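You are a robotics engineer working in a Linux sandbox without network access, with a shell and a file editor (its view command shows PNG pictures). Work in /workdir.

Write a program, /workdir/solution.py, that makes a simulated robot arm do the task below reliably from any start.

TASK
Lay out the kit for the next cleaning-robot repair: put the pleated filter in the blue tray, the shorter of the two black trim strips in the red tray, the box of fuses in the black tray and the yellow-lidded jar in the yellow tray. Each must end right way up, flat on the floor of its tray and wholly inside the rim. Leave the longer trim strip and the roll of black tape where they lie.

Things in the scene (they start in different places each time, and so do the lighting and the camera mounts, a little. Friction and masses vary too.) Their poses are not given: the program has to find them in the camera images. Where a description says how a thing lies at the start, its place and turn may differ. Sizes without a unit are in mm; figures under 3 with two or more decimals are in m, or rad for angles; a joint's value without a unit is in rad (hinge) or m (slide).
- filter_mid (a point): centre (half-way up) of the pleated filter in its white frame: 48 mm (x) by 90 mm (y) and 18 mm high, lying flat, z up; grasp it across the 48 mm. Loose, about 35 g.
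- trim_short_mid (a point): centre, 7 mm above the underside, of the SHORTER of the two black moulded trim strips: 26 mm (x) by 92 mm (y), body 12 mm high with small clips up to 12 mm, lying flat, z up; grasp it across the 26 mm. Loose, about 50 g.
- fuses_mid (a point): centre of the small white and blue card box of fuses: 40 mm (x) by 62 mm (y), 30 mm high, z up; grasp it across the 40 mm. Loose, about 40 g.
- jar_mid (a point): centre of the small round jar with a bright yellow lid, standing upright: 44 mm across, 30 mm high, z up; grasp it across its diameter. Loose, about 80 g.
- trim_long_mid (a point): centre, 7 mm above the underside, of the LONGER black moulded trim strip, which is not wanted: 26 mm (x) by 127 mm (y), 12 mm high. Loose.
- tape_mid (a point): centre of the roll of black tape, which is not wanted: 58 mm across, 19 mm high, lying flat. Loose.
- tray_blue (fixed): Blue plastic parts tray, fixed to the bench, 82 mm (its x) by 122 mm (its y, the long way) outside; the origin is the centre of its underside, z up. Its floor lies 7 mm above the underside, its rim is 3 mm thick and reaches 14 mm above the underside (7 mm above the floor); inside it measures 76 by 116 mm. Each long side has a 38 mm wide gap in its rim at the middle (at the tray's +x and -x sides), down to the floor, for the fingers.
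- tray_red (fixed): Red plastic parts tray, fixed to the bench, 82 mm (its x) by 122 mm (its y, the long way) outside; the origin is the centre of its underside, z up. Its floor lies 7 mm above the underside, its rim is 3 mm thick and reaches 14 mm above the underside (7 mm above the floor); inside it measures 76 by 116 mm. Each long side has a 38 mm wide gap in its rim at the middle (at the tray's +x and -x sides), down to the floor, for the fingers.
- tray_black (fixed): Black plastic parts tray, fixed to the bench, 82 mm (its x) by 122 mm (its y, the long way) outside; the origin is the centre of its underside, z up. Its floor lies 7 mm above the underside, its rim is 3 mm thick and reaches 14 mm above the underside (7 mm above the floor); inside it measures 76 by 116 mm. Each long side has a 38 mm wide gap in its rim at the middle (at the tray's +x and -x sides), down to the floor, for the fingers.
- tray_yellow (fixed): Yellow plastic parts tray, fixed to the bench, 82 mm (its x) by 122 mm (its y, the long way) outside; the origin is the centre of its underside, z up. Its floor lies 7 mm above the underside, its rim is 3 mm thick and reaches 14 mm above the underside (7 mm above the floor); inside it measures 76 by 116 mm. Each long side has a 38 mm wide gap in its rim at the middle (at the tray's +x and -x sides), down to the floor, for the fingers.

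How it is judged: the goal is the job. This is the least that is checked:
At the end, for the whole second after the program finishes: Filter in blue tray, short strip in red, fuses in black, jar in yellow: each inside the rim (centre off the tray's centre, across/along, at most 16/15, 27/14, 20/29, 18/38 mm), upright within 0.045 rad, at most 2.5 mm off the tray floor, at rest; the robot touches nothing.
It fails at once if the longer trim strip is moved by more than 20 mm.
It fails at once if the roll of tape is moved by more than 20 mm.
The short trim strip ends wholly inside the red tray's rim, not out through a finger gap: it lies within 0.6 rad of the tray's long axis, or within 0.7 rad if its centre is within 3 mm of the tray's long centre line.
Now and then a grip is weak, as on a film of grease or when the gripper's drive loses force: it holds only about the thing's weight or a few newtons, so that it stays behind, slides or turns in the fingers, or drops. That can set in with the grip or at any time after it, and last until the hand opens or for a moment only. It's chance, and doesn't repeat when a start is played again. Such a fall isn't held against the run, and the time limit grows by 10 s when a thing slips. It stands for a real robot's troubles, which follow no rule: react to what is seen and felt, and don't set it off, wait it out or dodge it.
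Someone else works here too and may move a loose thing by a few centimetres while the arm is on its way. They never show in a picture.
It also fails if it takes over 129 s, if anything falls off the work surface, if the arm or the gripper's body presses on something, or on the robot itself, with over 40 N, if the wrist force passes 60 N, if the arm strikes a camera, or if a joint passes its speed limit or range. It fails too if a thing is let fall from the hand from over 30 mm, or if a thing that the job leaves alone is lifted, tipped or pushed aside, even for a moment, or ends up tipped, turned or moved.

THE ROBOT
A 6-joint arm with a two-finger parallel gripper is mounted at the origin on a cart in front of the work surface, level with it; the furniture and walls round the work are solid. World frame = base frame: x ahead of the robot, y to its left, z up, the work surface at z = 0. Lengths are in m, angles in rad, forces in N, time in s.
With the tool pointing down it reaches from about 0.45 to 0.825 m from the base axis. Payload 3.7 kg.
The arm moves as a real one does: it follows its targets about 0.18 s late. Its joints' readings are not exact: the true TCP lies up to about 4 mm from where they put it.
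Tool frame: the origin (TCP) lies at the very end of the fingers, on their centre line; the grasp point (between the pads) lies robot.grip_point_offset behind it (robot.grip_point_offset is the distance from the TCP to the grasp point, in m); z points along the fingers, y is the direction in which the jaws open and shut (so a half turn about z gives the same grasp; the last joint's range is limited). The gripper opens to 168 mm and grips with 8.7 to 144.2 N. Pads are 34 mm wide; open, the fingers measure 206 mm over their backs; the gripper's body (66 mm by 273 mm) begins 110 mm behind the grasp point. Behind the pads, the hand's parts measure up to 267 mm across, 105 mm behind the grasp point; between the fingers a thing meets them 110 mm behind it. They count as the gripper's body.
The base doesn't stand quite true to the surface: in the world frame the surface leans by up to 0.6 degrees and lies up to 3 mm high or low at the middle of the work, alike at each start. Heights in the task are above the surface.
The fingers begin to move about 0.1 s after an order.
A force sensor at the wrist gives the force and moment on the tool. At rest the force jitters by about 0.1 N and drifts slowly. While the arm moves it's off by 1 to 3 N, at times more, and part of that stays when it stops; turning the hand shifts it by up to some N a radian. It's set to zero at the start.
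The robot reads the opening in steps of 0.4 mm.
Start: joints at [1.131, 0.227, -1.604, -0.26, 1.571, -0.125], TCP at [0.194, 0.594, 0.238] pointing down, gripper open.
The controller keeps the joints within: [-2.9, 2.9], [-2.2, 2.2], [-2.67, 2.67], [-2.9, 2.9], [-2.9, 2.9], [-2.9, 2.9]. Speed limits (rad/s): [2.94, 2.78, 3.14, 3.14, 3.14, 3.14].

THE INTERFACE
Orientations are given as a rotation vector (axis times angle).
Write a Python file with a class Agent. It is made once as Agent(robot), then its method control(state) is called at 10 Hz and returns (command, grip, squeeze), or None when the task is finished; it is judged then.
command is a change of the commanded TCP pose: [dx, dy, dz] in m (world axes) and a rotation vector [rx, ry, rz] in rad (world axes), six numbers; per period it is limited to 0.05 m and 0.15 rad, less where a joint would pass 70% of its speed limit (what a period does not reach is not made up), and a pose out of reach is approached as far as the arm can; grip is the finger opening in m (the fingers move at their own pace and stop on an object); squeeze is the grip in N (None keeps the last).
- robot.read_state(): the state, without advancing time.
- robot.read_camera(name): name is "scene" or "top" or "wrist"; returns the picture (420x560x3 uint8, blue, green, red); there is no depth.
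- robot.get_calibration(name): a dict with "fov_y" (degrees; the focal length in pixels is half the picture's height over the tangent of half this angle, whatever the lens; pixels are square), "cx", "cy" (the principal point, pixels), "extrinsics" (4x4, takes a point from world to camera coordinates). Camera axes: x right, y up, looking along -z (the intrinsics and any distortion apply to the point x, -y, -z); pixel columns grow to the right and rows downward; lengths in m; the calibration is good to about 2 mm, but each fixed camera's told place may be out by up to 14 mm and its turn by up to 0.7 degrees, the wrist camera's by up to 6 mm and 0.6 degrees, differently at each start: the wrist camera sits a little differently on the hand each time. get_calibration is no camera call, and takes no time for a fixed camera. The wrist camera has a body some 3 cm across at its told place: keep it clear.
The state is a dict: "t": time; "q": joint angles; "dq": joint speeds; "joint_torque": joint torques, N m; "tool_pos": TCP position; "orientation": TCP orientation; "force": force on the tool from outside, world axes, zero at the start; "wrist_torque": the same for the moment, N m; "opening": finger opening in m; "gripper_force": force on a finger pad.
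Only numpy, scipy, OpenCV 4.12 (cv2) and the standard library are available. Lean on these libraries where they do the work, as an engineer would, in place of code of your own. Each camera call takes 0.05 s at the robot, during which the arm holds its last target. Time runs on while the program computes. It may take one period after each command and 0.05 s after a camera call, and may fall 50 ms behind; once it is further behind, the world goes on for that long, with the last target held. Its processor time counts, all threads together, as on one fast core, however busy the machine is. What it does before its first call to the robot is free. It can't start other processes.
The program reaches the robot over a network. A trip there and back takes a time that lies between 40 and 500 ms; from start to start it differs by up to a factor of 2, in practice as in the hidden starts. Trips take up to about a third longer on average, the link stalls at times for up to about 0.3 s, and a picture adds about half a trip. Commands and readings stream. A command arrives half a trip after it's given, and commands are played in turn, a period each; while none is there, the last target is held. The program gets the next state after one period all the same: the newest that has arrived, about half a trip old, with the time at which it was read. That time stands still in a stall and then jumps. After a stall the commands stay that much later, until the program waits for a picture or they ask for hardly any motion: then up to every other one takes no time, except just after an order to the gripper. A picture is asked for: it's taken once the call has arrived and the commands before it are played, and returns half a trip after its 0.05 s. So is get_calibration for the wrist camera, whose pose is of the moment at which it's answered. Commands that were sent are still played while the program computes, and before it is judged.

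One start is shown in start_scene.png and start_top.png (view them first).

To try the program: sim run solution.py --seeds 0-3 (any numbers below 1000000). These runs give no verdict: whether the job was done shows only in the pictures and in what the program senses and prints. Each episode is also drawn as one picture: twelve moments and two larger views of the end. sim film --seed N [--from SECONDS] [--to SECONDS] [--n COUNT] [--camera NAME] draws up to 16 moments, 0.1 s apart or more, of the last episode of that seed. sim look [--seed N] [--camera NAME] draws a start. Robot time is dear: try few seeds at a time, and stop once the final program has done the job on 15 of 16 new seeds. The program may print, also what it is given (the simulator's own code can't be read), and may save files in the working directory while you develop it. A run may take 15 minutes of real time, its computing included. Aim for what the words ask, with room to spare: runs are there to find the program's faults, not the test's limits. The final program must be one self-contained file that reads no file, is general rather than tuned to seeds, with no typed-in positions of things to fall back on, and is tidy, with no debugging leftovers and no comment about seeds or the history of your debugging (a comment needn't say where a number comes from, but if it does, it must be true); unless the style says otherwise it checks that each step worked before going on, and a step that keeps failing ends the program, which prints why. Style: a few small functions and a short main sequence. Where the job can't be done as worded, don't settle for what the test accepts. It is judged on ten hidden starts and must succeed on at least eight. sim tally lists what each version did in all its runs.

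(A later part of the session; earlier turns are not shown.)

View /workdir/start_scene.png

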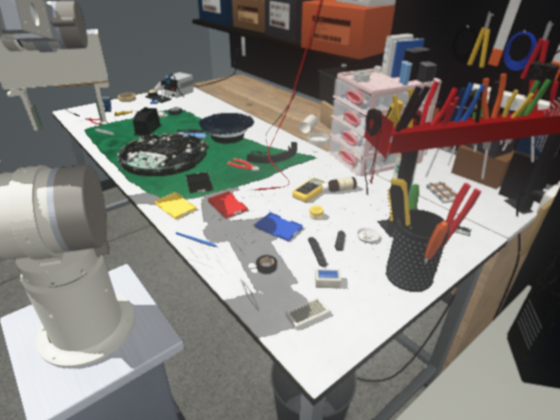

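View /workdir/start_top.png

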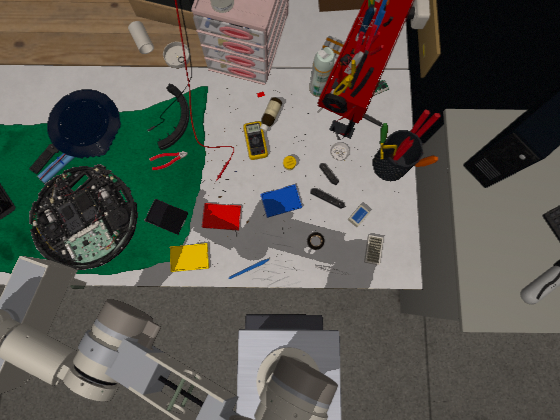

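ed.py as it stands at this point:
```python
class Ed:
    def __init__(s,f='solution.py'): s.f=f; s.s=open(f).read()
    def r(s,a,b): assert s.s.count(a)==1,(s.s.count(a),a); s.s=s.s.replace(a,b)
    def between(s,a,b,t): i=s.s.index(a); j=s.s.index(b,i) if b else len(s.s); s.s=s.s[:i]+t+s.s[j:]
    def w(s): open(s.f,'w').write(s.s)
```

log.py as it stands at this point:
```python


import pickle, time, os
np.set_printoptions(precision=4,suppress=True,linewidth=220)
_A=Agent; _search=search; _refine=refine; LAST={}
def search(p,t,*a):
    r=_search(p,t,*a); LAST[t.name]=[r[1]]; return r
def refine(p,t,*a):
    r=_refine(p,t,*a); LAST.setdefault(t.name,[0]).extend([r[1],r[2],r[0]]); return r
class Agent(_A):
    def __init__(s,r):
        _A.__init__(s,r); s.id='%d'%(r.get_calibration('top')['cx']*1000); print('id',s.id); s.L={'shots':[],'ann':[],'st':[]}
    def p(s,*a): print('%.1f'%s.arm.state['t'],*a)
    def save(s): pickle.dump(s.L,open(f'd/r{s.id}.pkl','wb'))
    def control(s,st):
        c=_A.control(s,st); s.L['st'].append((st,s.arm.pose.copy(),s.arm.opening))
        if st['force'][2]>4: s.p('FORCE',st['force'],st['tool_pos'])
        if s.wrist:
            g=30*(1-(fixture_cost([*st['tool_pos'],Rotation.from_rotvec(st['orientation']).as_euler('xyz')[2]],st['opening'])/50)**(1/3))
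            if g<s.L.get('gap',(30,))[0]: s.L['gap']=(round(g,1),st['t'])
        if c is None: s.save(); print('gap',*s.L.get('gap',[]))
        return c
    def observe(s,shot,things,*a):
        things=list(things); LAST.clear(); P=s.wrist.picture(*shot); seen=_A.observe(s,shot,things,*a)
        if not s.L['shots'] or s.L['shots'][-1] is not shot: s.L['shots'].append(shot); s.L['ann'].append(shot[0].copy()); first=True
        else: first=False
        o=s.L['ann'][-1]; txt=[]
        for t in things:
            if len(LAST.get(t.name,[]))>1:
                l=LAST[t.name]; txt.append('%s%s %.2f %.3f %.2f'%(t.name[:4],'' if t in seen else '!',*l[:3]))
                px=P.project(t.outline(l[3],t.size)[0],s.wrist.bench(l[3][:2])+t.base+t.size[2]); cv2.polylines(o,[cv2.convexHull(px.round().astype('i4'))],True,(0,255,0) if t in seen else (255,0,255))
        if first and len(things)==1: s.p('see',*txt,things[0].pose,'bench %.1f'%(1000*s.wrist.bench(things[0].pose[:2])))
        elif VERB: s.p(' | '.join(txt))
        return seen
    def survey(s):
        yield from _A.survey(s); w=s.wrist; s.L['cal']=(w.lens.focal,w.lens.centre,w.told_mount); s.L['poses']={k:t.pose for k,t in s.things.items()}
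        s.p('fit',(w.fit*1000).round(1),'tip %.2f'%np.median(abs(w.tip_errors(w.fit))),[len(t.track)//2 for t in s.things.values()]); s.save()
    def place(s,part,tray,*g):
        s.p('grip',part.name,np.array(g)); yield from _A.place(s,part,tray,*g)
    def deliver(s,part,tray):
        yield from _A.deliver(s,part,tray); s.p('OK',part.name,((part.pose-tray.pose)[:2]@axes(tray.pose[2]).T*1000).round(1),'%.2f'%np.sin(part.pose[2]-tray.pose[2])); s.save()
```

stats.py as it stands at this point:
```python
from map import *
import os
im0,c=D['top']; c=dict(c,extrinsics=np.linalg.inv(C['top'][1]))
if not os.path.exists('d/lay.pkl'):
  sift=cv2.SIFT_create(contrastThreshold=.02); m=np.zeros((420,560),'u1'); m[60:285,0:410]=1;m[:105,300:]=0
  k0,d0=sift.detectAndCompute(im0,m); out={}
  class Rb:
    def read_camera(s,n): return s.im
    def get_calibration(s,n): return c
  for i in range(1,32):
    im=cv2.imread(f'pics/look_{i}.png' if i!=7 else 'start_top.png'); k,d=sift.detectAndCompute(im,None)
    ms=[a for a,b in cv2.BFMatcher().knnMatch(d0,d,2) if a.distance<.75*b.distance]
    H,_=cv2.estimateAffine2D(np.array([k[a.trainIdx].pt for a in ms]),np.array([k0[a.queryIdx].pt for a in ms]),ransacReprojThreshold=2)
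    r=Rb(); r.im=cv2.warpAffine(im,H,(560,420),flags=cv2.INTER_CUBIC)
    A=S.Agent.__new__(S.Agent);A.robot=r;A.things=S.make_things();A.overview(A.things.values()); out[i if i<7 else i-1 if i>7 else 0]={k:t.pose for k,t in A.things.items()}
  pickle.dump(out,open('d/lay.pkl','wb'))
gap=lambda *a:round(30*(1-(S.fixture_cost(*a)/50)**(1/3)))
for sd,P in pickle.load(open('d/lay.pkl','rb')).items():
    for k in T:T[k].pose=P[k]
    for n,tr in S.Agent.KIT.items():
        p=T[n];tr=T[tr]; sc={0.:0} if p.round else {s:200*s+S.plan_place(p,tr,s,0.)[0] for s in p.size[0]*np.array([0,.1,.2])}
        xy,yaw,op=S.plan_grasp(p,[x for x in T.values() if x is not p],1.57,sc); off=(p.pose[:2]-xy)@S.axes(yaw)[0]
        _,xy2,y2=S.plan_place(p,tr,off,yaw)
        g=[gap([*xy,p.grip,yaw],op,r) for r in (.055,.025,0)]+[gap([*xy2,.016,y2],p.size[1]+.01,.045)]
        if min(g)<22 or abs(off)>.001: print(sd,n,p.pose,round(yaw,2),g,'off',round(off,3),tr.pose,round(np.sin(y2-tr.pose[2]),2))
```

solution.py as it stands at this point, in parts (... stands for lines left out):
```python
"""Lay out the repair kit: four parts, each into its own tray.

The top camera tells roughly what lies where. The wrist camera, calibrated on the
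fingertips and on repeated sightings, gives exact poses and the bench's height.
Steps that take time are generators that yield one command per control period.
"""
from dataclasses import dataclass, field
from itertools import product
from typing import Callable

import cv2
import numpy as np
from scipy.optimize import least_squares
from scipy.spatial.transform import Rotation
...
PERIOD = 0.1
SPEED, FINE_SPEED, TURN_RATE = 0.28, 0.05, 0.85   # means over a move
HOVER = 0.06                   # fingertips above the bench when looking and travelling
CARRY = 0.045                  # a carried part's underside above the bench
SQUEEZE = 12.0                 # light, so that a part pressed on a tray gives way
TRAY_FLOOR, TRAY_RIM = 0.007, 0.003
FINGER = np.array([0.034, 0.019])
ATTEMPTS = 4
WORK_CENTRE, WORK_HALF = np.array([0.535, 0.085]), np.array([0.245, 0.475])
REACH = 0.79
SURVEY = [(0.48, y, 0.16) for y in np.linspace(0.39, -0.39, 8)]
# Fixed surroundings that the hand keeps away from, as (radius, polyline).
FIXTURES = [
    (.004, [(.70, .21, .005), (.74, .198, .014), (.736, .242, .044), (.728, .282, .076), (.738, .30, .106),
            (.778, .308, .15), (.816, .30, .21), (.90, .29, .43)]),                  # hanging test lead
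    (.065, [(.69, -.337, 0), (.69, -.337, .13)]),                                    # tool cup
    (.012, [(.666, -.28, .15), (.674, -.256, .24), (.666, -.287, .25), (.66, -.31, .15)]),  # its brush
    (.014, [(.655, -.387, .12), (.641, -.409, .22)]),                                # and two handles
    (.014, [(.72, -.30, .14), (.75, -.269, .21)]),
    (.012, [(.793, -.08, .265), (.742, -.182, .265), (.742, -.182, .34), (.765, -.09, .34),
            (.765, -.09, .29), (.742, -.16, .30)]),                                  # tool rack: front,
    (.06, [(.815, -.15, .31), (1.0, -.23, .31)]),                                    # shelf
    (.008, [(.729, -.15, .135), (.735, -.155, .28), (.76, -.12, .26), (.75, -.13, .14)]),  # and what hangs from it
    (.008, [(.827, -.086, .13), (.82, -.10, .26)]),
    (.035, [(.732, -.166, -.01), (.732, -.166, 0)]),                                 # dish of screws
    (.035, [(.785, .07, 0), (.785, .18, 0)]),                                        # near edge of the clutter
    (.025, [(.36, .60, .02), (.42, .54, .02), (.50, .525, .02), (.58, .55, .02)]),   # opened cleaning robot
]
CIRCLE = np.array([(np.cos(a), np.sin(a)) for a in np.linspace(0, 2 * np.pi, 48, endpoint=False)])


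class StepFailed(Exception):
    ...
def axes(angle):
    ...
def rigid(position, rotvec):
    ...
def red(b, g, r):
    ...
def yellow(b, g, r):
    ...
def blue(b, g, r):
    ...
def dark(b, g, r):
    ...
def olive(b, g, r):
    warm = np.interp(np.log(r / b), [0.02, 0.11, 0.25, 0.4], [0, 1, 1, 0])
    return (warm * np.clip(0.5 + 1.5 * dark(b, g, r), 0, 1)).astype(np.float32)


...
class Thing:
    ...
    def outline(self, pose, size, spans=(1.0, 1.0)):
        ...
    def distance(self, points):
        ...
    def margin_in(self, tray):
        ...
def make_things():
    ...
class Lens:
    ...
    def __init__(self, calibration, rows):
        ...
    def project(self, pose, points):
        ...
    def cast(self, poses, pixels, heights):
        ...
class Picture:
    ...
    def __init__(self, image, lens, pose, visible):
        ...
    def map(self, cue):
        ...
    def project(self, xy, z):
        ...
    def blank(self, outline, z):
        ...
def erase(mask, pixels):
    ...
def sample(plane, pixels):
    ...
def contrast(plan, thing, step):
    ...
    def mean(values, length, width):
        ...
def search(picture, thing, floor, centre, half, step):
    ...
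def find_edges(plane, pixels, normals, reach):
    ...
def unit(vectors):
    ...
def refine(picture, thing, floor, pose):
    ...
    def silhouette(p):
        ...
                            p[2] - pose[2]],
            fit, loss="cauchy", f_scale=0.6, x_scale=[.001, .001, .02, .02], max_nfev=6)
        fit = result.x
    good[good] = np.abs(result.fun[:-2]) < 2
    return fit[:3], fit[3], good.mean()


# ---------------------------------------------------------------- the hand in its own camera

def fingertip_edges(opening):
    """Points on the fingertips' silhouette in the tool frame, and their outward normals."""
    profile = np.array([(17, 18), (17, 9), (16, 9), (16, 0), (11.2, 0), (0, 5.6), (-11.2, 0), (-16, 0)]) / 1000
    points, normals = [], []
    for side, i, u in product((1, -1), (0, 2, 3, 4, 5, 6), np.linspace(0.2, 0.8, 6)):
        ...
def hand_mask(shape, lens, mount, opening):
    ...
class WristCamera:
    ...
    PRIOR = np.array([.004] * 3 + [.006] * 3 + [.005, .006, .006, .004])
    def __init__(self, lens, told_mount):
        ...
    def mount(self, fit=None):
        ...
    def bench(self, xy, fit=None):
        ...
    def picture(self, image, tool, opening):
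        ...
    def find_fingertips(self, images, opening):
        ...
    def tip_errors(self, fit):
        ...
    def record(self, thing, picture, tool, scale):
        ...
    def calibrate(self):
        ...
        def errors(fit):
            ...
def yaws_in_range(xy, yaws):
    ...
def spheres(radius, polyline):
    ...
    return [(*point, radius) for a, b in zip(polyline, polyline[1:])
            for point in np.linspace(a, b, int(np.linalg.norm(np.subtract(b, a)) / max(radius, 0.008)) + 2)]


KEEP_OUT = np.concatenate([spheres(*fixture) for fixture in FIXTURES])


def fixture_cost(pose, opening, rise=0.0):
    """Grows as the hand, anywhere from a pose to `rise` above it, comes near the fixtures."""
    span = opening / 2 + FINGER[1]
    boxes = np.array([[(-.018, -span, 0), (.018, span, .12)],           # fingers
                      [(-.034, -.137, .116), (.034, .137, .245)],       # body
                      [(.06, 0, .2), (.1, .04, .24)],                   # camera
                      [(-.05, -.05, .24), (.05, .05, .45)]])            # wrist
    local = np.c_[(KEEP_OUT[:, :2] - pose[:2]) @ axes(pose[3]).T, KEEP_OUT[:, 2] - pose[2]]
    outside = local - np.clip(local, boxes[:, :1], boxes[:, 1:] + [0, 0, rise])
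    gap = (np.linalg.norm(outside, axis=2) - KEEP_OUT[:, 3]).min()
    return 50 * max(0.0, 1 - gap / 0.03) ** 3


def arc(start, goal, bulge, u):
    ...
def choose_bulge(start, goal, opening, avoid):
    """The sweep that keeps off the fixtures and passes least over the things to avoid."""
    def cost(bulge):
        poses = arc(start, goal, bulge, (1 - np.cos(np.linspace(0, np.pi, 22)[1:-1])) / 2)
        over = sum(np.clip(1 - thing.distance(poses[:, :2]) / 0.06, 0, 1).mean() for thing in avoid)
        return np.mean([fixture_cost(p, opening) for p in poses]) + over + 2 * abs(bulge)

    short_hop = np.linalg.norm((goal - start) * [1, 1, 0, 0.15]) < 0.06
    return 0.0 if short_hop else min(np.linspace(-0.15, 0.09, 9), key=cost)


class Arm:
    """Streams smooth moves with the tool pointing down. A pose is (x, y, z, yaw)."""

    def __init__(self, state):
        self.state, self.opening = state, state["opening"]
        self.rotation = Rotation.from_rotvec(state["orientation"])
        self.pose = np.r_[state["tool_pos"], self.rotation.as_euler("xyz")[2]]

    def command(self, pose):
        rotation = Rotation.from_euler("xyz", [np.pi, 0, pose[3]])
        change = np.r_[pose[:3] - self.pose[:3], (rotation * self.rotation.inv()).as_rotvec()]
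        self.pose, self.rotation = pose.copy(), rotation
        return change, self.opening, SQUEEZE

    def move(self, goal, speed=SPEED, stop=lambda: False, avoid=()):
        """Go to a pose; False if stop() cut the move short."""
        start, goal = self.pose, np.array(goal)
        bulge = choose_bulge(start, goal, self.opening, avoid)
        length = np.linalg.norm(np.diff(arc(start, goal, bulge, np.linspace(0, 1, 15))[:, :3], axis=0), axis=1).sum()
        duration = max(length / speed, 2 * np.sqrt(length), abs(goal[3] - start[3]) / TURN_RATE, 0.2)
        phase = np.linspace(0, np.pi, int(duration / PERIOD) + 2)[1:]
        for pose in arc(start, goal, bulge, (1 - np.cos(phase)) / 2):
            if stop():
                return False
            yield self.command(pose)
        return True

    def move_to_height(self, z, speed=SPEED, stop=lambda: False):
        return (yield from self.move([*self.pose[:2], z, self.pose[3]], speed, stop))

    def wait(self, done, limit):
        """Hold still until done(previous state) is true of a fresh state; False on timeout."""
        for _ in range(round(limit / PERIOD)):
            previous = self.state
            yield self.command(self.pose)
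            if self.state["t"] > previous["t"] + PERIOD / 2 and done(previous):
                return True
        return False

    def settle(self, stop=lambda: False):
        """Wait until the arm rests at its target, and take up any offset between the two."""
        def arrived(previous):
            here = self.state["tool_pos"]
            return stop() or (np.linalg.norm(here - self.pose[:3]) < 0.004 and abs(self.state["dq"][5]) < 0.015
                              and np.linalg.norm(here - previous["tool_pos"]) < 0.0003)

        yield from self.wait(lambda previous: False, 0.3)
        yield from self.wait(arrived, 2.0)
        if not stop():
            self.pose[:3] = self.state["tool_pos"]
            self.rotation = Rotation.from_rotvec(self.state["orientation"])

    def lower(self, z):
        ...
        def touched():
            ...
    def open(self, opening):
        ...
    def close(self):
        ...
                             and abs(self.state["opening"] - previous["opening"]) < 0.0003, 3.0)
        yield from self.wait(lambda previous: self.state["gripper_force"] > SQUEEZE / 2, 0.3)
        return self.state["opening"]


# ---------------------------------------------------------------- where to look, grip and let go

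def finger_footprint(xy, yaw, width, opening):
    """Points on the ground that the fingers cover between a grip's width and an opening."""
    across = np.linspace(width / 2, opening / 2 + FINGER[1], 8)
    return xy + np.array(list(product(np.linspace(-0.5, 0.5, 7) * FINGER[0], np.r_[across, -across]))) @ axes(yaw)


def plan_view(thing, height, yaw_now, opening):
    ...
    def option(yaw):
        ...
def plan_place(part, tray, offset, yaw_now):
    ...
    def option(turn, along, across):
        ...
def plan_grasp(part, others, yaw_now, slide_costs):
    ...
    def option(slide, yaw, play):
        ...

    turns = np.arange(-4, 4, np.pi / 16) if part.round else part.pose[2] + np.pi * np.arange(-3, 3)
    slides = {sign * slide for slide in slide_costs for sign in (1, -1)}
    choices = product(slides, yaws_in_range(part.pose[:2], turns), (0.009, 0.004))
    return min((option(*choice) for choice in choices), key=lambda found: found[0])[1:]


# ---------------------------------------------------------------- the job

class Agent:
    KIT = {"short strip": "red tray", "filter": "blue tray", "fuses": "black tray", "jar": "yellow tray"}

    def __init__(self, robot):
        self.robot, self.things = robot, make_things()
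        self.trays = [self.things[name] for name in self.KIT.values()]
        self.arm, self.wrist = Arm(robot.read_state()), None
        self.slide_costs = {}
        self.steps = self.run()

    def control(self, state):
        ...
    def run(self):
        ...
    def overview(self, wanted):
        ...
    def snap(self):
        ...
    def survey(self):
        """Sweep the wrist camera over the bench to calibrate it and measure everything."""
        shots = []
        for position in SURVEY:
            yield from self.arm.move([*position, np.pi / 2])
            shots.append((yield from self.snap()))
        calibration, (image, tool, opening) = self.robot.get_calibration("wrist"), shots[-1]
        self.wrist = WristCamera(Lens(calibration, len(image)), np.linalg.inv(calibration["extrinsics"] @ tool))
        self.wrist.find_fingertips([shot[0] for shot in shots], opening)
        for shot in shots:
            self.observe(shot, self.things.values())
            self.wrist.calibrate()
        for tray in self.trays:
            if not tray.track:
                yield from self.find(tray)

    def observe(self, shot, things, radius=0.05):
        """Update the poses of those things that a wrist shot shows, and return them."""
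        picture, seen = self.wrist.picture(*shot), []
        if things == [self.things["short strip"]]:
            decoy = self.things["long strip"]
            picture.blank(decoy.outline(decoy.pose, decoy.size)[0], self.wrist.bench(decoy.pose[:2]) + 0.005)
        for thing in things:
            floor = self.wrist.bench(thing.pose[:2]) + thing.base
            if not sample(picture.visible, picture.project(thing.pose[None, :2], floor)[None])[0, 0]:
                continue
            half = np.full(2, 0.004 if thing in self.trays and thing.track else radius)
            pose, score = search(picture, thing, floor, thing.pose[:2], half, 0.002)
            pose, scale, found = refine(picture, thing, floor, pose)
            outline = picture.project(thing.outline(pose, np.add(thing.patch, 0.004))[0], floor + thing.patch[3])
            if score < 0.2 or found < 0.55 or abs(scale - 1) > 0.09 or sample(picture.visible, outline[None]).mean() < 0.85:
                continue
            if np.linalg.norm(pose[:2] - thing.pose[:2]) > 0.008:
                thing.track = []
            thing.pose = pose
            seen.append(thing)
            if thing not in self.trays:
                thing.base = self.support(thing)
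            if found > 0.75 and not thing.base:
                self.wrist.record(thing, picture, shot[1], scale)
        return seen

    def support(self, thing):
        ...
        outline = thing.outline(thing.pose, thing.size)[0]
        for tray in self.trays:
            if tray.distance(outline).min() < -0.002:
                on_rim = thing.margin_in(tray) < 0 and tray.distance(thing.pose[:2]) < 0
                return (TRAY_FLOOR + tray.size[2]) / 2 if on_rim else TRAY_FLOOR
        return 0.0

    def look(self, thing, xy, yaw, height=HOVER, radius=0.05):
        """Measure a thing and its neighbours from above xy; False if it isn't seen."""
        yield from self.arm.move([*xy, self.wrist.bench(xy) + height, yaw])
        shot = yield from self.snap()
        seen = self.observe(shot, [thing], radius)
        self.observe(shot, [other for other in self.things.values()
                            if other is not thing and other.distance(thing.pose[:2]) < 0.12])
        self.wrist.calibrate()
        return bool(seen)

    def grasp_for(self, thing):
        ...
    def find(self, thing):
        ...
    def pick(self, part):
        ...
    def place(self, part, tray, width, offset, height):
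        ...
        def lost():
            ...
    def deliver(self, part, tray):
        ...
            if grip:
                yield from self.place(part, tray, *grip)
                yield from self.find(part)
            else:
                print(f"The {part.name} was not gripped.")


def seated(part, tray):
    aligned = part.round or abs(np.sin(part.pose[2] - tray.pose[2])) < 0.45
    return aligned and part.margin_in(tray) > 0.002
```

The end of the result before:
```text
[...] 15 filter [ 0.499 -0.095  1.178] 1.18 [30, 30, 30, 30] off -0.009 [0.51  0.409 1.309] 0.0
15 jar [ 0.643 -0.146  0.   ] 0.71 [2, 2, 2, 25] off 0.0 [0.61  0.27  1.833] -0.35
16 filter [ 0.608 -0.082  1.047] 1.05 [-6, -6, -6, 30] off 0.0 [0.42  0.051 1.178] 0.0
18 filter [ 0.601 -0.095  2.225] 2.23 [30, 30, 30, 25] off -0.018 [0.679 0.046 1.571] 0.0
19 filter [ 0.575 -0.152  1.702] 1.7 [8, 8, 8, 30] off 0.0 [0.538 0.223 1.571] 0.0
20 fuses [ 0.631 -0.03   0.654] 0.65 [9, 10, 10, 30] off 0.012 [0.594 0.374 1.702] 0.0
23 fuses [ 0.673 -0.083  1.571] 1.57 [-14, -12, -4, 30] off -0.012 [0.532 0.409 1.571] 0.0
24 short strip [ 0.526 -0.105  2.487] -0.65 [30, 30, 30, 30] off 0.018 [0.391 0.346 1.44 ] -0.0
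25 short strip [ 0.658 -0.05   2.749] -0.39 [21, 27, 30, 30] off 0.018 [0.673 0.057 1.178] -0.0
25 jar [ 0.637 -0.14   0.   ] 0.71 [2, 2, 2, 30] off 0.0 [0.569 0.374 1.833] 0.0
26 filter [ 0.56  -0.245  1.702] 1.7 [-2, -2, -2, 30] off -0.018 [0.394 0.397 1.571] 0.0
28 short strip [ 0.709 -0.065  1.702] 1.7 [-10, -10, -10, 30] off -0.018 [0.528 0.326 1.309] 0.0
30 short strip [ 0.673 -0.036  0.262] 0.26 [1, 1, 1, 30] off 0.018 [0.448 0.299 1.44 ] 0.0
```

```bash
cd /workdir; python3 - <<'E'
from ed import Ed
e=Ed()
# --- fixtures
e.r("(.008, [(.729, -.15, .135), (.735, -.155, .28), (.76, -.12, .26), (.75, -.13, .14)]),  ","(.006, [(.729, -.15, .135), (.735, -.155, .30)]),                                ")
e.r("    (.035, [(.732","    (.04, [(.82, -.17, 0), (.82, -.17, .26)]),                                       # its post\n    (.035, [(.732")
# --- motion with pitch
e.between("def fixture_cost","class Arm",'''def hand_axes(yaw, lean):
    """Rows: the hand's forward (towards its camera), left and up directions. It leans forward."""
    (ahead, left), (c, s) = np.c_[axes(yaw), [0, 0]], axes(lean)[0]
    return np.array([c * ahead - s * UP, left, s * ahead + c * UP])


def fixture_gap(pose, opening):
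    """The least distance between the hand and the fixtures."""
    span = opening / 2 + FINGER[1]
    boxes = np.array([[(-.018, -span, 0), (.018, span, .12)],           # fingers
                      [(-.034, -.137, .116), (.034, .137, .245)],       # body
                      [(.06, 0, .2), (.1, .04, .24)],                   # camera
                      [(-.045, -.045, .24), (.045, .045, .42)]])        # wrist
    local = (KEEP_OUT[:, :3] - pose[:3]) @ hand_axes(*pose[3:]).T
    outside = local - np.clip(local, boxes[:, :1], boxes[:, 1:])
    return (np.linalg.norm(outside, axis=2) - KEEP_OUT[:, 3]).min()


def fixture_cost(poses, opening):
    """Grows steeply as the hand comes near the fixtures at any of the poses."""
    return 60 * max(0.0, 1 - min(fixture_gap(pose, opening) for pose in poses) / CLEARANCE) ** 3


def at_height(pose, z):
    return np.array([pose[0], pose[1], z, pose[3], pose[4]])


def column(pose):
    """The poses through which the hand comes down to a grip and leaves it."""
    return [at_height(pose, pose[2] + rise) for rise in (0, CARRY / 2, CARRY)]


def arc(start, goal, bulge, steps):
    """Poses along a sweep round the base that bulges outwards, easing in and out."""
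    u = (1 - np.cos(np.linspace(0, np.pi, steps + 1))) / 2
    poses = start + np.outer(u, goal - start)
    radius = np.interp(u, [0, 1], [np.hypot(*start[:2]), np.hypot(*goal[:2])])
    radius = np.clip(radius + bulge * np.sin(np.pi * u), np.minimum(radius, 0.45), np.maximum(radius, 0.74))
    bearing = np.interp(u, [0, 1], [np.arctan2(p[1], p[0]) for p in (start, goal)])
    poses[:, :2] = radius[:, None] * np.c_[np.cos(bearing), np.sin(bearing)]
    return poses


def plan_route(start, goal, opening, avoid):
    """Legs (goal, bulge) that keep off the fixtures and pass least over the things to avoid."""
    def sweep(a, b):
        def cost(bulge):
            poses = arc(a, b, bulge, 24)
            over = sum(np.clip(1 - thing.distance(poses[:, :2]) / 0.06, 0, 1).mean() for thing in avoid)
            return fixture_cost(poses, opening) + over + 2 * abs(bulge)
        return min(np.linspace(-0.2, 0.08, 8), key=cost)

    def way_out(pose):
        exits = [pose + np.r_[0.07 * direction, 0, 0, 0] for direction in CIRCLE[::3]]
        return max(exits, key=lambda out: sum(np.log(max(fixture_gap(p, opening) + 0.02, 0.001))
                                              for p in np.linspace(pose, out, 6)))

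    bulge = sweep(start, goal)
    if fixture_cost(arc(start, goal, bulge, 40), opening) < fixture_cost([start, goal], opening) + 0.3:
        return [(goal, bulge)]
    a, b = (way_out(pose) if fixture_gap(pose, opening) < 2 * CLEARANCE else pose for pose in (start, goal))
    return [(a, 0.0), (b, sweep(a, b)), (goal, 0.0)]


''')
e.r('with the tool pointing down. A pose is (x, y, z, yaw).','of the hand. A pose is (x, y, z, yaw, lean).')
e.r('''self.rotation.as_euler("xyz")[2]]''','''self.rotation.as_euler("xyz")[2], 0.0]''')
e.r("[np.pi, 0, pose[3]]","[np.pi, pose[4], pose[3]]")
e.between("    def move(self","    def wait(",'''    def sweep(self, goal, bulge, speed, stop):
        """One smooth move; False if stop() cut it short."""
        length = np.linalg.norm(np.diff(arc(self.pose, goal, bulge, 15)[:, :3], axis=0), axis=1).sum()
        turn = np.abs(goal - self.pose)[3:] @ [1, 2]
        duration = max(length / speed, 2 * np.sqrt(length), turn / TURN_RATE)
        for pose in arc(self.pose, goal, bulge, int(duration / PERIOD) + 1)[1:]:
            if stop():
                return False
            yield self.command(pose)
        return True

    def move(self, goal, stop=never, avoid=()):
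        for leg in plan_route(self.pose, np.array(goal), self.opening, avoid):
            yield from self.sweep(*leg, SPEED, stop)

    def move_to_height(self, z, speed=2 * FINE_SPEED, stop=never):
        yield from self.sweep(at_height(self.pose, z), 0.0, speed, stop)

''')
e.r('''        """One smooth move; False if stop() cut it short."""''','''        """One smooth move, given up as soon as stop() is true."""''')
e.r('''                return False
            yield self.command(pose)
        return True
''','''                return
            yield self.command(pose)
''')
e.r("stop=lambda: False","stop=never"); e.r("self.wait(lambda previous: False, 0.3)","self.wait(never, 0.3)")
e.r("class Arm:","def never(*_):\n    return False\n\n\nclass Arm:")
e.r("ATTEMPTS = 4","CLEARANCE = 0.035              # wanted between the hand and the fixtures\nLEANS = (0.0, -0.15, 0.15, -0.3, 0.3, -0.42, 0.42)\nATTEMPTS = 4")
e.r("CIRCLE =","UP = np.array([0, 0, 1.0])\nCIRCLE =")
e.r("(0.48, y, 0.16) for","(0.48, y, 0.16, np.pi / 2, 0.0) for")
e.r("for position in SURVEY:\n            yield from self.arm.move([*position, np.pi / 2])","for pose in SURVEY:\n            yield from self.arm.move(pose)")
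e.r("from itertools","from functools import cache\nfrom itertools")
e.between("def finger_footprint","# ---------------------------------------------------------------- the job",'''@dataclass(frozen=True)
class Hold:
    """How a part sits in the hand."""
    ahead: float    # its middle ahead of the grip
    lean: float     # the hand's lean while the part is level
    height: float   # the fingers' lowest edge above its underside

    def hand(self, middle, underside, yaw):
        """The hand's pose for the part at a place. Leaning pads grip nearer their lower corner."""
        tilt = np.sin(self.lean)
        return np.r_[middle - (self.ahead + 0.02 * tilt) * axes(yaw)[0],
                     underside + self.height + abs(tilt) * FINGER[0] / 2, yaw, self.lean]


def cheapest(options):
    return min(options, key=lambda option: option[0])


def finger_footprint(pose, width, opening):
    """Points on the ground that the fingers cover between a grip's width and an opening."""
    along = np.linspace(-0.5, 0.5, 7) * FINGER[0] + 0.01 * pose[4]
    across = np.linspace(width / 2, opening / 2 + FINGER[1], 8)
    return pose[:2] + np.array(list(product(along, np.r_[across, -across]))) @ axes(pose[3])


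def plan_view(thing, z, opening, yaw, back):
    """A hand pose that shows a thing: at the wished yaw and distance behind it, if there is room."""
    def options():
        for turn, distance in [(0.0, back), *product(np.linspace(-np.pi, np.pi, 21), (0.075, 0.11))]:
            xy = thing.pose[:2] - distance * axes(yaw + turn)[0]
            pose = np.r_[unit(xy) * np.clip(np.linalg.norm(xy), 0.43, REACH), z, yaw + turn, 0.0]
            if yaws_in_range(pose[:2], [pose[3]]):
                yield fixture_cost([pose], opening) + abs(turn) + 10 * abs(distance - back), pose

    return cheapest(options())[1]


def plan_place(part, tray, hold, floor, yaw_now):
    """(cost, the part's middle, the hand's pose): square and central, if the fixtures allow."""
    def options(shifts):
        for turn, along, across in shifts:
            middle = tray.pose[:2] + np.array([along, across]) @ axes(tray.pose[2])
            spread = np.abs(axes(0 if part.round else turn)) @ part.size[:2]
            margin = ((tray.size[:2] - spread) / 2 - TRAY_RIM - np.abs([along, across])).min()
            if margin < 0.005:
                continue
            for yaw in yaws_in_range(middle, tray.pose[2] + turn + HALF_TURNS):
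                pose = hold.hand(middle, floor, yaw)
                yield (fixture_cost(column(pose), part.size[1] + 0.01) + 0.015 / margin + abs(turn)
                       + 30 * np.hypot(along, across) + 0.4 * abs(yaw - yaw_now), middle, pose)

    central = cheapest(options([(0, 0, 0)]))
    if not fixture_cost(column(central[2]), part.size[1] + 0.01):
        return central
    turns = np.linspace(-1, 1, 7) * (1.5 if part.round else 0.33)
    return cheapest(options(product(turns, np.array([-0.25, 0, 0.25]) * (tray.size[0] - part.size[0]), (-.008, 0, .008))))


@cache
def placing_cost(part, tray, hold):
    return plan_place(part, tray, hold, TRAY_FLOOR, 0.0)[0]


def plan_grasp(part, tray, neighbours, yaw_now):
    """The (hold, yaw, opening) that leaves most room for the hand, here and at the tray."""
    def options(leans):
        turns = np.arange(-4, 4, np.pi / 12) if part.round else part.pose[2] + HALF_TURNS
        slides = [0.0] if part.round else part.size[0] * np.array([0, -0.15, 0.15])
        for ahead, lean, yaw in product(slides, leans, yaws_in_range(part.pose[:2], turns)):
            hold = Hold(ahead, lean, part.grip)
            pose = hold.hand(part.pose[:2], part.base, yaw)
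            cost = (fixture_cost(column(pose), part.size[1] + 0.018) + placing_cost(part, tray, hold)
                    + 0.4 * abs(yaw - yaw_now) + 200 * abs(ahead) + 5 * abs(lean) + 10 * lean ** 2)
            for play in (0.009, 0.004):
                fingers = finger_footprint(pose, part.size[1], part.size[1] + 2 * play)
                crowding = sum(max(0.0, 1 - thing.distance(fingers).min() / 0.01) ** 2 for thing in neighbours)
                yield cost + 25 * crowding - 300 * play, hold, yaw, part.size[1] + 2 * play

    return cheapest(options(LEANS))[1:]


'''.replace("def options(leans)","def options()").replace("product(slides, leans","product(slides, LEANS").replace("options(LEANS)","options()"))
e.r("UP = ","HALF_TURNS = np.pi * np.arange(-3, 3)\nUP = ")
e.r("        self.slide_costs = {}\n","")
e.between("    def look(self","def seated",'''    def look(self, thing, yaw, back=0.075, height=HOVER, radius=0.05):
        """Go and measure a thing and its neighbours; False if it isn't within radius of its place."""
        z = self.wrist.bench(thing.pose[:2]) + height
        yield from self.arm.move(plan_view(thing, z, self.arm.opening, yaw, back))
        shot = yield from self.snap()
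        seen = self.observe(shot, [thing], radius)
        self.observe(shot, self.neighbours(thing))
        self.wrist.calibrate()
        return bool(seen)

    def neighbours(self, thing):
        return [other for other in self.things.values() if 0 < other.distance(thing.pose[:2]) < 0.11]

    def find(self, thing):
        """Look for a thing where it should be, then from higher up, then with the top camera."""
        for ask_top_camera in (False, True):
            if ask_top_camera:
                yield from self.arm.move(SURVEY[0])
                yield from self.arm.move(self.parked)
                yield from self.arm.settle()
                self.overview([thing])
                yield from self.arm.move(SURVEY[0])
            for height, radius in ((HOVER, 0.05), (0.15, 0.13)):
                if (yield from self.look(thing, self.arm.pose[3], height=height, radius=radius)):
                    return
        raise StepFailed(f"the {thing.name} can't be found lying the right way up")

    def line_up(self, part, tray):
        """Hover by a part until it is seen where it was last seen, and plan its grasp."""
        self.arm.opening = part.size[1] + 0.05
        for _ in range(ATTEMPTS):
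            expected, yaw = part.pose[:2], plan_grasp(part, tray, self.neighbours(part), self.arm.pose[3])[1]
            if not (yield from self.look(part, yaw, back=max(0.0, part.size[0] / 2 - 0.03))):
                yield from self.find(part)
            if np.linalg.norm(part.pose[:2] - expected) < 0.006:
                return plan_grasp(part, tray, self.neighbours(part), self.arm.pose[3])
        raise StepFailed(f"the {part.name} is somewhere else at every look")

    def pick(self, part, tray):
        """Grip a part. Returns (hold, width), or None if the fingers didn't close on it."""
        hold, yaw, opening = yield from self.line_up(part, tray)
        arm, bench = self.arm, self.wrist.bench(part.pose[:2])
        if self.over_rim(hold.hand(part.pose[:2], 0.0, yaw), part.size[1], opening):
            hold = replace(hold, height=max(hold.height, RIM_CLEAR - part.base))
        pose = hold.hand(part.pose[:2], bench + part.base, yaw)
        arm.opening = opening
        yield from arm.move(at_height(pose, bench + CARRY + 0.005))
        yield from arm.open(opening)
        yield from arm.settle()
        if (yield from arm.lower(pose[2])):
            width = yield from arm.close()
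            part.track = []
            if -0.008 < width - part.size[1] < 0.004:
                return hold, width
            yield from arm.open(opening)
        yield from arm.move_to_height(bench + HOVER)
        return None

    def over_rim(self, pose, width, opening):
        fingers = finger_footprint(pose, width, opening)
        return any(np.abs(tray.distance(fingers) + TRAY_RIM / 2).min() < 1.5 * TRAY_RIM for tray in self.trays)

    def place(self, part, tray, hold, width):
        """Carry a gripped part to its tray and let go just above the floor, unless it slips out."""
        def lost():
            return self.arm.state["opening"] < width - 0.008

        arm, bench, opening = self.arm, self.wrist.bench(tray.pose[:2]), width + 0.007
        _, middle, pose = plan_place(part, tray, hold, bench + TRAY_FLOOR + 0.001, arm.pose[3])
        if self.over_rim(pose, width, opening):
            pose[2] += max(0.0, RIM_CLEAR - TRAY_FLOOR - 0.001 - hold.height)
        others = [thing for thing in self.things.values() if thing not in (part, tray)]
        yield from arm.move_to_height(arm.pose[2] + CARRY - part.base, FINE_SPEED, lost)
        yield from arm.move(hold.hand(middle, bench + CARRY, pose[3]), lost, others)
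        yield from arm.settle(lost)
        if lost():
            print(f"The {part.name} slipped out of the fingers.")
            middle = arm.state["tool_pos"][:2]
        else:
            yield from arm.lower(pose[2])
        if not (yield from arm.open(opening)):
            raise StepFailed(f"the fingers don't let go of the {part.name}")
        yield from arm.move_to_height(self.wrist.bench(middle) + HOVER)
        part.pose = np.r_[middle, arm.pose[3]]
        part.base = self.support(part)

    def deliver(self, part, tray):
        """Pick and place a part until it is seen inside its tray's rim."""
        attempts = 0
        while not seated(part, tray):
            if attempts == ATTEMPTS:
                raise StepFailed(f"the {part.name} is not in the {tray.name} after {attempts} attempts")
            attempts += 1
            grip = yield from self.pick(part, tray)
            if grip:
                yield from self.place(part, tray, *grip)
                yield from self.find(part)
            else:
                print(f"The {part.name} was not gripped.")


''')
e.r("dataclass, field","dataclass, field, replace")
e.r("FINGER = ","RIM_CLEAR = 0.0175             # fingertips above the bench where they are over a tray's rim\nFINGER = ")
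e.r("        self.steps = self.run()","        self.parked = self.arm.pose.copy()\n        self.steps = self.run()")
# --- perception
e.r("[0.02, 0.11, 0.25, 0.4], [0, 1, 1, 0]","[-0.3, 0.02, 0.11, 0.25, 0.4], [-1, 0, 1, 1, 0]")
e.r("# ---------------------------------------------------------------- the hand in its",'''def find_ring(picture, thing, floor, half):
    """Find a round thing on a ground of its own colour by its rim alone; None if there is none."""
    step, radius = 0.001, thing.patch[0] / 2
    ticks = np.arange(-half[0] - radius, half[0] + radius, step)
    grid = thing.pose[:2] + np.dstack(np.meshgrid(ticks, ticks))
    pixels = picture.project(grid.reshape(-1, 2), floor + thing.patch[3]).reshape(grid.shape)
    plan = np.log(sample(picture.colour[..., 1], pixels) + 0.05)
    slope = (cv2.Scharr(plan, -1, 1, 0) + 1j * cv2.Scharr(plan, -1, 0, 1)) / 16
    direction = slope ** 2 / (abs(slope) ** 2 + 0.04 ** 2)      # the doubled angle ignores an edge's sign
    cells = np.arange(-round(radius / step) - 2, round(radius / step) + 3)
    spokes = cells + 1j * cells[:, None]
    ring = (abs(abs(spokes) - radius / step) < 1.2) * np.exp(2j * np.angle(spokes))
    score = (cv2.filter2D(direction.real, -1, ring.real) + cv2.filter2D(direction.imag, -1, ring.imag)) / abs(ring).sum()
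    score *= cv2.blur(sample(picture.map(thing.cue), pixels), (25, 25)) > 0.6
    _, peak, _, (col, row) = cv2.minMaxLoc(score)
    return np.r_[grid[row, col], 0.0] if peak > 0.3 else None


def locate(picture, thing, floor, radius):
    """(pose, apparent scale) of a thing near its last place. Either is None if not clearly seen."""
    half = np.full(2, radius)
    pose, score = search(picture, thing, floor, thing.pose[:2], half, 0.002)
    pose, scale, found = refine(picture, thing, floor, pose)
    outline = picture.project(thing.outline(pose, np.add(thing.patch, 0.004))[0], floor + thing.patch[3])
    if score > 0.2 and found > 0.6 and abs(scale - 1) < 0.09 and sample(picture.visible, outline[None]).mean() > 0.85:
        return pose, scale if found > 0.75 else None
    return find_ring(picture, thing, floor, half) if thing.round and not thing.hole else None, None


# ---------------------------------------------------------------- the hand in its''')
e.between("            half = np.full(2, 0.004","            if np.linalg.norm(pose[:2] - thing.pose[:2]) > 0.008",'''            pose, scale = locate(picture, thing, floor, 0.004 if thing in self.trays and thing.track else radius)
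            if pose is None:
                continue
''')
e.r("if found > 0.75 and not thing.base","if scale and not thing.base")
e.w()
l=Ed('log.py')
l.between("            g=30*","            if g<","            g=1000*fixture_gap(np.r_[st['tool_pos'],Rotation.from_rotvec(st['orientation']).as_euler('xyz')[:0:-1]],st['opening'])\n")
l.r("np.array(g))","np.array([g[0].ahead,g[0].lean,g[0].height,g[1]]),s.arm.pose)")
l.r("        if st['force'][2]>4: s.p(","        if st['force'][2]>4 and not s.L['st'][-2][0]['force'][2]>4: s.p(")
l.r("        yield from _A.survey(s);","        s.L['top']={k:t.pose.copy() for k,t in s.things.items()}\n        yield from _A.survey(s);")
l.w()
t=Ed('stats.py')
t.between("gap=lambda",None,'''import time
for sd,P in pickle.load(open('d/lay.pkl','rb')).items():
    T=S.make_things()
    for k in T:T[k].pose=P[k]
    cur=np.array(S.SURVEY[-1])
    def go(g,op):
        global cur
        m=1;legs=S.plan_route(cur,g,op,())
        for p,b in legs: m=min(m,*[S.fixture_gap(q,op) for q in S.arc(cur,p,b,60)]); cur=p
        return '%d%s'%(m*1000,'*'*(len(legs)>1))
    col=lambda p,op:'[%d]'%(1000*min(S.fixture_gap(q,op) for q in S.column(p)))
    for n,tr in S.Agent.KIT.items():
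        p=T[n];tr=T[tr];t=time.time()
        h,yaw,op=S.plan_grasp(p,tr,[x for x in T.values() if x is not p and x.distance(p.pose[:2])<.11],cur[3]);t=time.time()-t
        g=h.hand(p.pose[:2],0,yaw); _,mid,q=S.plan_place(p,tr,h,.007,yaw)
        nb=min(x.distance(S.finger_footprint(g,p.size[1],op)).min() for x in T.values() if x is not p)
        r=[go(S.plan_view(p,.056,p.size[1]+.05,yaw,.015),p.size[1]+.05),go(S.at_height(g,.046),op),col(g,op)]; cur=S.column(g)[2]
        r+=[go(S.column(q)[2],0),col(q,p.size[1]+.007)]; p.pose=np.r_[mid,q[3]]; cur=S.at_height(q,.056); r+=[go(S.plan_view(p,.056,op,q[3],.075),p.size[1]+.007)]
        if min(int(x.strip('[]*')) for x in r)<22 or h.ahead or h.lean: print(sd,n,'%.2fs'%t,*r,'nb%d'%(nb*1000),round(h.ahead,3),h.lean,round(np.sin(q[3]-tr.pose[2]),2))
''');t.w()
E
python3 stats.py
cat > replay.py <<'E'
import sys,pickle,numpy as np, solution as S
np.set_printoptions(precision=1,suppress=True,linewidth=200)
def load(f,n=8):
    L=pickle.load(open(f,'rb')); A=S.Agent.__new__(S.Agent);A.things=S.make_things();A.trays=[A.things[k] for k in A.KIT.values()]
    for k,t in A.things.items(): t.pose=L.get('top',L['poses'])[k].copy()
    lens=S.Lens.__new__(S.Lens);lens.focal,lens.centre,m=L['cal'];A.wrist=w=S.WristCamera(lens,m)
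    w.find_fingertips([s[0] for s in L['shots'][:8]],L['shots'][7][2])
    for s in L['shots'][:n]: A.observe(s,A.things.values()); w.calibrate()
    return A,L
if __name__=='__main__':
  P=np.array([(.47,-.17),(.64,.31),(.67,.1),(.35,-.3),(.53,.22),(.347,.447),(.67,-.077)]);print('truth -4.4 -4.4 -4 -4.7 -4.7 -5.8 -3.7')
  for n in (8,9,10,12,16):
    A,L=load('d/s1b.pkl',n);w=A.wrist;print(n,w.bench(P)*1000,w.fit*1000)
  for t,xy,h,tr in w.tracks:
    T,U=map(np.array,zip(*tr)); zs=np.arange(-.012,.004,.0001); E=[w.lens.cast(T@w.mount(),U,z+h) for z in zs]
    print(t.name,len(U)//2,'par %.1f'%(1000*zs[np.argmin([(e[::2]+e[1::2]).var(0).sum() for e in E])]),'size',1000*zs[np.argmin([abs(np.linalg.norm(e[::2]-e[1::2],axis=1)-t.patch[0]) for e in E],0)])
E
python3 replay.py
```

```text
top [ 0.005  0.005 -0.007  0.001 -0.009  0.001] [ 0.2  -0.65 -0.05  0.2  -0.05  0.75 -0.05 -0.25  0.9  -1.05  0.05  0.55  0.1   0.15 -0.15  0.35 -0.15 -0.05 -0.25 -0.4 ]
scene [-0.001  0.003 -0.017 -0.008  0.005 -0.002] [ 1.2   0.2  -0.15 -0.15 -0.05  0.05  0.05 -0.1   0.75 -0.45  0.2  -0.05 -0.1   0.25 -0.55 -0.   -0.3  -0.05 -0.3   0.3 ]
1 short strip 0.22s 44 108 [105] 40 [27] 40 nb9 0.0 -0.15 -0.32
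1 fuses 0.02s 38 46 [34] 42 [71] 34 nb32 0.0 -0.3 -0.0
1 jar 0.05s 20 142 [140] 86 [82] 98 nb128 0.0 0.0 -0.0
3 short strip 0.03s 41 7* [7] 7 [99] 73 nb31 0.0 0.0 0.0
5 jar 0.22s 61 32 [32] 40 [63] 70 nb127 0.0 -0.42 -0.48
6 short strip 0.03s 32 24 [23] 23 [52] 33 nb84 0.0 -0.42 -0.0
6 filter 0.09s 14 234 [210] 76 [29] 44 nb39 0.0 0.0 -0.0
0 short strip 0.03s 37 -1* [1] 1 [103] 125 nb12 0.014 0.0 0.0
7 filter 0.11s 42 29 [29] 29 [27] 33 nb47 0.0 0.15 0.11
10 short strip 0.02s 36 50 [44] 52 [116] 117 nb34 0.0 -0.3 -0.0
10 filter 0.03s 54 28 [27] 29 [64] 45 nb27 0.0 0.3 -0.0
10 fuses 0.28s 30 34 [35] 36 [40] 58 nb73 0.0 -0.3 -0.11
12 filter 0.03s 15 100 [100] 70 [61] 45 nb57 0.0 0.0 -0.0
13 short strip 0.03s 44 36 [34] 32 [69] 66 nb49 0.0 -0.42 0.0
13 filter 0.15s 56 96 [110] 31 [28] 33 nb52 0.0 -0.42 -0.11
13 fuses 0.03s 37 44 [41] 41 [208] 201 nb5 0.0 -0.3 -0.0
14 filter 0.02s 33 37 [44] 41 [77] 85 nb72 0.0 -0.15 -0.0
14 jar 0.05s 48 19 [19] 32 [42] 57 nb61 0.0 -0.42 -0.0
15 filter 0.03s 79 79 [90] 65 [53] 60 nb8 -0.014 0.0 0.0
15 jar 0.22s 56 40 [36] 40 [66] 67 nb8 0.0 -0.3 -0.48
16 filter 0.03s 45 3 [-2] 5 [215] 185 nb72 0.014 -0.3 0.0
17 jar 0.05s 20 87 [83] 46 [169] 188 nb98 0.0 0.0 0.0
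18 filter 0.16s 34 30 [30] 30 [27] 28 nb6 -0.014 -0.15 0.0
19 filter 0.03s 29 26 [24] 26 [57] 72 nb28 0.0 -0.42 -0.0
20 fuses 0.05s 41 23 [22] 24 [102] 56 nb58 0.009 -0.42 -0.0
22 fuses 0.39s 41 199 [205] 34* [29] 34* nb203 0.009 0.0 0.0
23 fuses 0.03s 41 20 [18] 21 [64] 38 nb36 0.009 -0.42 -0.0
24 short strip 0.02s 41 111 [110] 112 [137] 82 nb7 0.014 0.0 -0.0
25 short strip 0.07s 41 34 [33] 33 [40] 36 nb7 0.0 -0.15 -0.0
25 jar 0.05s 64 47 [44] 41 [112] 54 nb9 0.0 -0.3 -0.0
26 filter 0.03s 37 35 [36] 31 [84] 33 nb105 0.0 -0.42 -0.0
28 short strip 0.03s 30 30 [36] 41 [71] 84 nb16 0.0 0.42 0.0
30 short strip 0.02s 33 27 [26] 27 [153] 168 nb72 0.0 -0.42 0.0
truth -4.4 -4.4 -4 -4.7 -4.7 -5.8 -3.7
8 [-3.6 -7.3 -6.  -2.4 -6.3 -7.3 -4.9] [ 4.5  2.8  0.9  1.6  1.1 -3.6 -5.4 -2.3 -6.4 -1.5]
9 [-3.6 -6.9 -5.5 -2.8 -6.3 -7.8 -4.4] [ 3.5  2.8  0.8  1.9 -2.9 -3.6 -5.3  0.1 -6.6 -0.7]
10 [-3.6 -6.9 -5.4 -2.8 -6.3 -8.  -4.2] [ 3.1  3.2  0.7  0.1 -4.5 -4.  -5.3  0.9 -6.9 -0.8]
12 [-3.5 -6.9 -5.4 -2.6 -6.3 -8.1 -4.1] [ 3.   3.3  0.7 -0.3 -4.9 -4.  -5.3  0.9 -7.2 -0.8]
16 [-4.7 -7.2 -6.  -4.3 -6.6 -8.  -5.2] [ 3.4  3.6  0.7 -1.7 -3.5 -4.4 -5.9  1.7 -4.7 -2.1]
black tray 2 par -5.3 size [-8.3 -9.1]
red tray 3 par -6.9 size [-7.5 -6.9 -7.9]
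yellow tray 3 par -6.0 size [-6.5 -5.7 -7.4]
blue tray 2 par -3.8 size [-5.5 -5.9]
short strip 3 par -8.4 size [-1.9 -1.4 -3.4]
tape 3 par -4.3 size [-12.   -7.2 -12. ]
fuses 3 par -5.1 size [-3.1 -1.7 -2.2]
long strip 2 par -8.0 size [-4.6 -3.3]
filter 3 par -0.3 size [-12.   -6.2  -8.2]
jar 2 par -6.2 size [-2.9 -4.8]
```

```bash
cd /workdir; cat > res.py <<'E'
from replay import *
A,L=load('d/s1b.pkl',9);w=A.wrist
for i,s in enumerate(L['shots']):
  P=w.picture(*s)
  for t in A.trays:
    fl=-.0044+.004*(t.pose[0]-.47)-.0015*(t.pose[1]+.17)
    pts,n=t.outline(t.pose,t.patch,t.straight); f=((P.pose[:2,3]-pts)*n).sum(1); h=fl+np.where(f>0,*t.patch[2:]); px=P.project(pts,h); N=S.unit(P.project(pts+.001*n,h)-px)
    if S.sample(P.visible,px[None]).mean()<.97: continue
    e,_=S.find_edges(P.map(t.cue),px,N,4); r=((e-px)*N).sum(1).reshape(4,12)[:,[0,1,2,3,8,9,10,11]].mean(1)
    print(i,t.name,'len %.2f wid %.2f'%(r[0]+r[2],r[1]+r[3]),r,(f[::12]*1000).round())
E
python3 res.py
```

```text
0 black tray len -0.69 wid -0.50 [-0.6 -1.1 -0.1  0.6] [ -21. -158. -101.   76.]
1 black tray len -0.50 wid -0.63 [-0.3 -0.4 -0.2 -0.2] [-133. -162.   11.   80.]
2 red tray len -0.72 wid -1.16 [-0.6  0.  -0.2 -1.2] [ -89.  144.  -33. -226.]
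2 yellow tray len -0.28 wid -0.44 [-0.  -0.1 -0.2 -0.3] [ -31.   24.  -91. -106.]
3 blue tray len -0.38 wid 0.09 [-0.3  0.6 -0.  -0.5] [ -23.  163.  -99. -245.]
4 blue tray len -0.47 wid 0.09 [-0.3  0.7 -0.2 -0.7] [-135.  164.   13. -246.]
9 red tray len -1.22 wid -0.75 [-1.8 -0.7  0.6 -0.1] [-51. -24. -71. -58.]
9 yellow tray len -0.66 wid -0.13 [-1.3 -1.   0.6  0.9] [   9. -144. -131.   62.]
11 blue tray len -1.19 wid -0.31 [-2.3 -1.1  1.1  0.7] [-53. -25. -69. -57.]
13 black tray len -0.97 wid -0.38 [-1.1 -2.6  0.1  2.2] [-69. -58. -53. -24.]
15 red tray len -1.28 wid -1.31 [-2.  -0.2  0.7 -1.1] [-128.   63.    6. -145.]
15 yellow tray len -0.87 wid -0.66 [-1.5 -1.2  0.6  0.5] [-69. -58. -53. -24.]
16 red tray len -0.72 wid -0.47 [-1.5 -0.1  0.8 -0.4] [-128.   63.    6. -145.]
16 yellow tray len -0.44 wid -0.16 [-1.1 -0.6  0.6  0.4] [-69. -58. -53. -24.]
17 red tray len -1.62 wid -1.47 [-1.5  0.7 -0.1 -2.1] [ -55.  126.  -67. -208.]
18 red tray len -0.75 wid -0.63 [-0.3  0.4 -0.4 -1.1] [ -57.  125.  -65. -207.]
```

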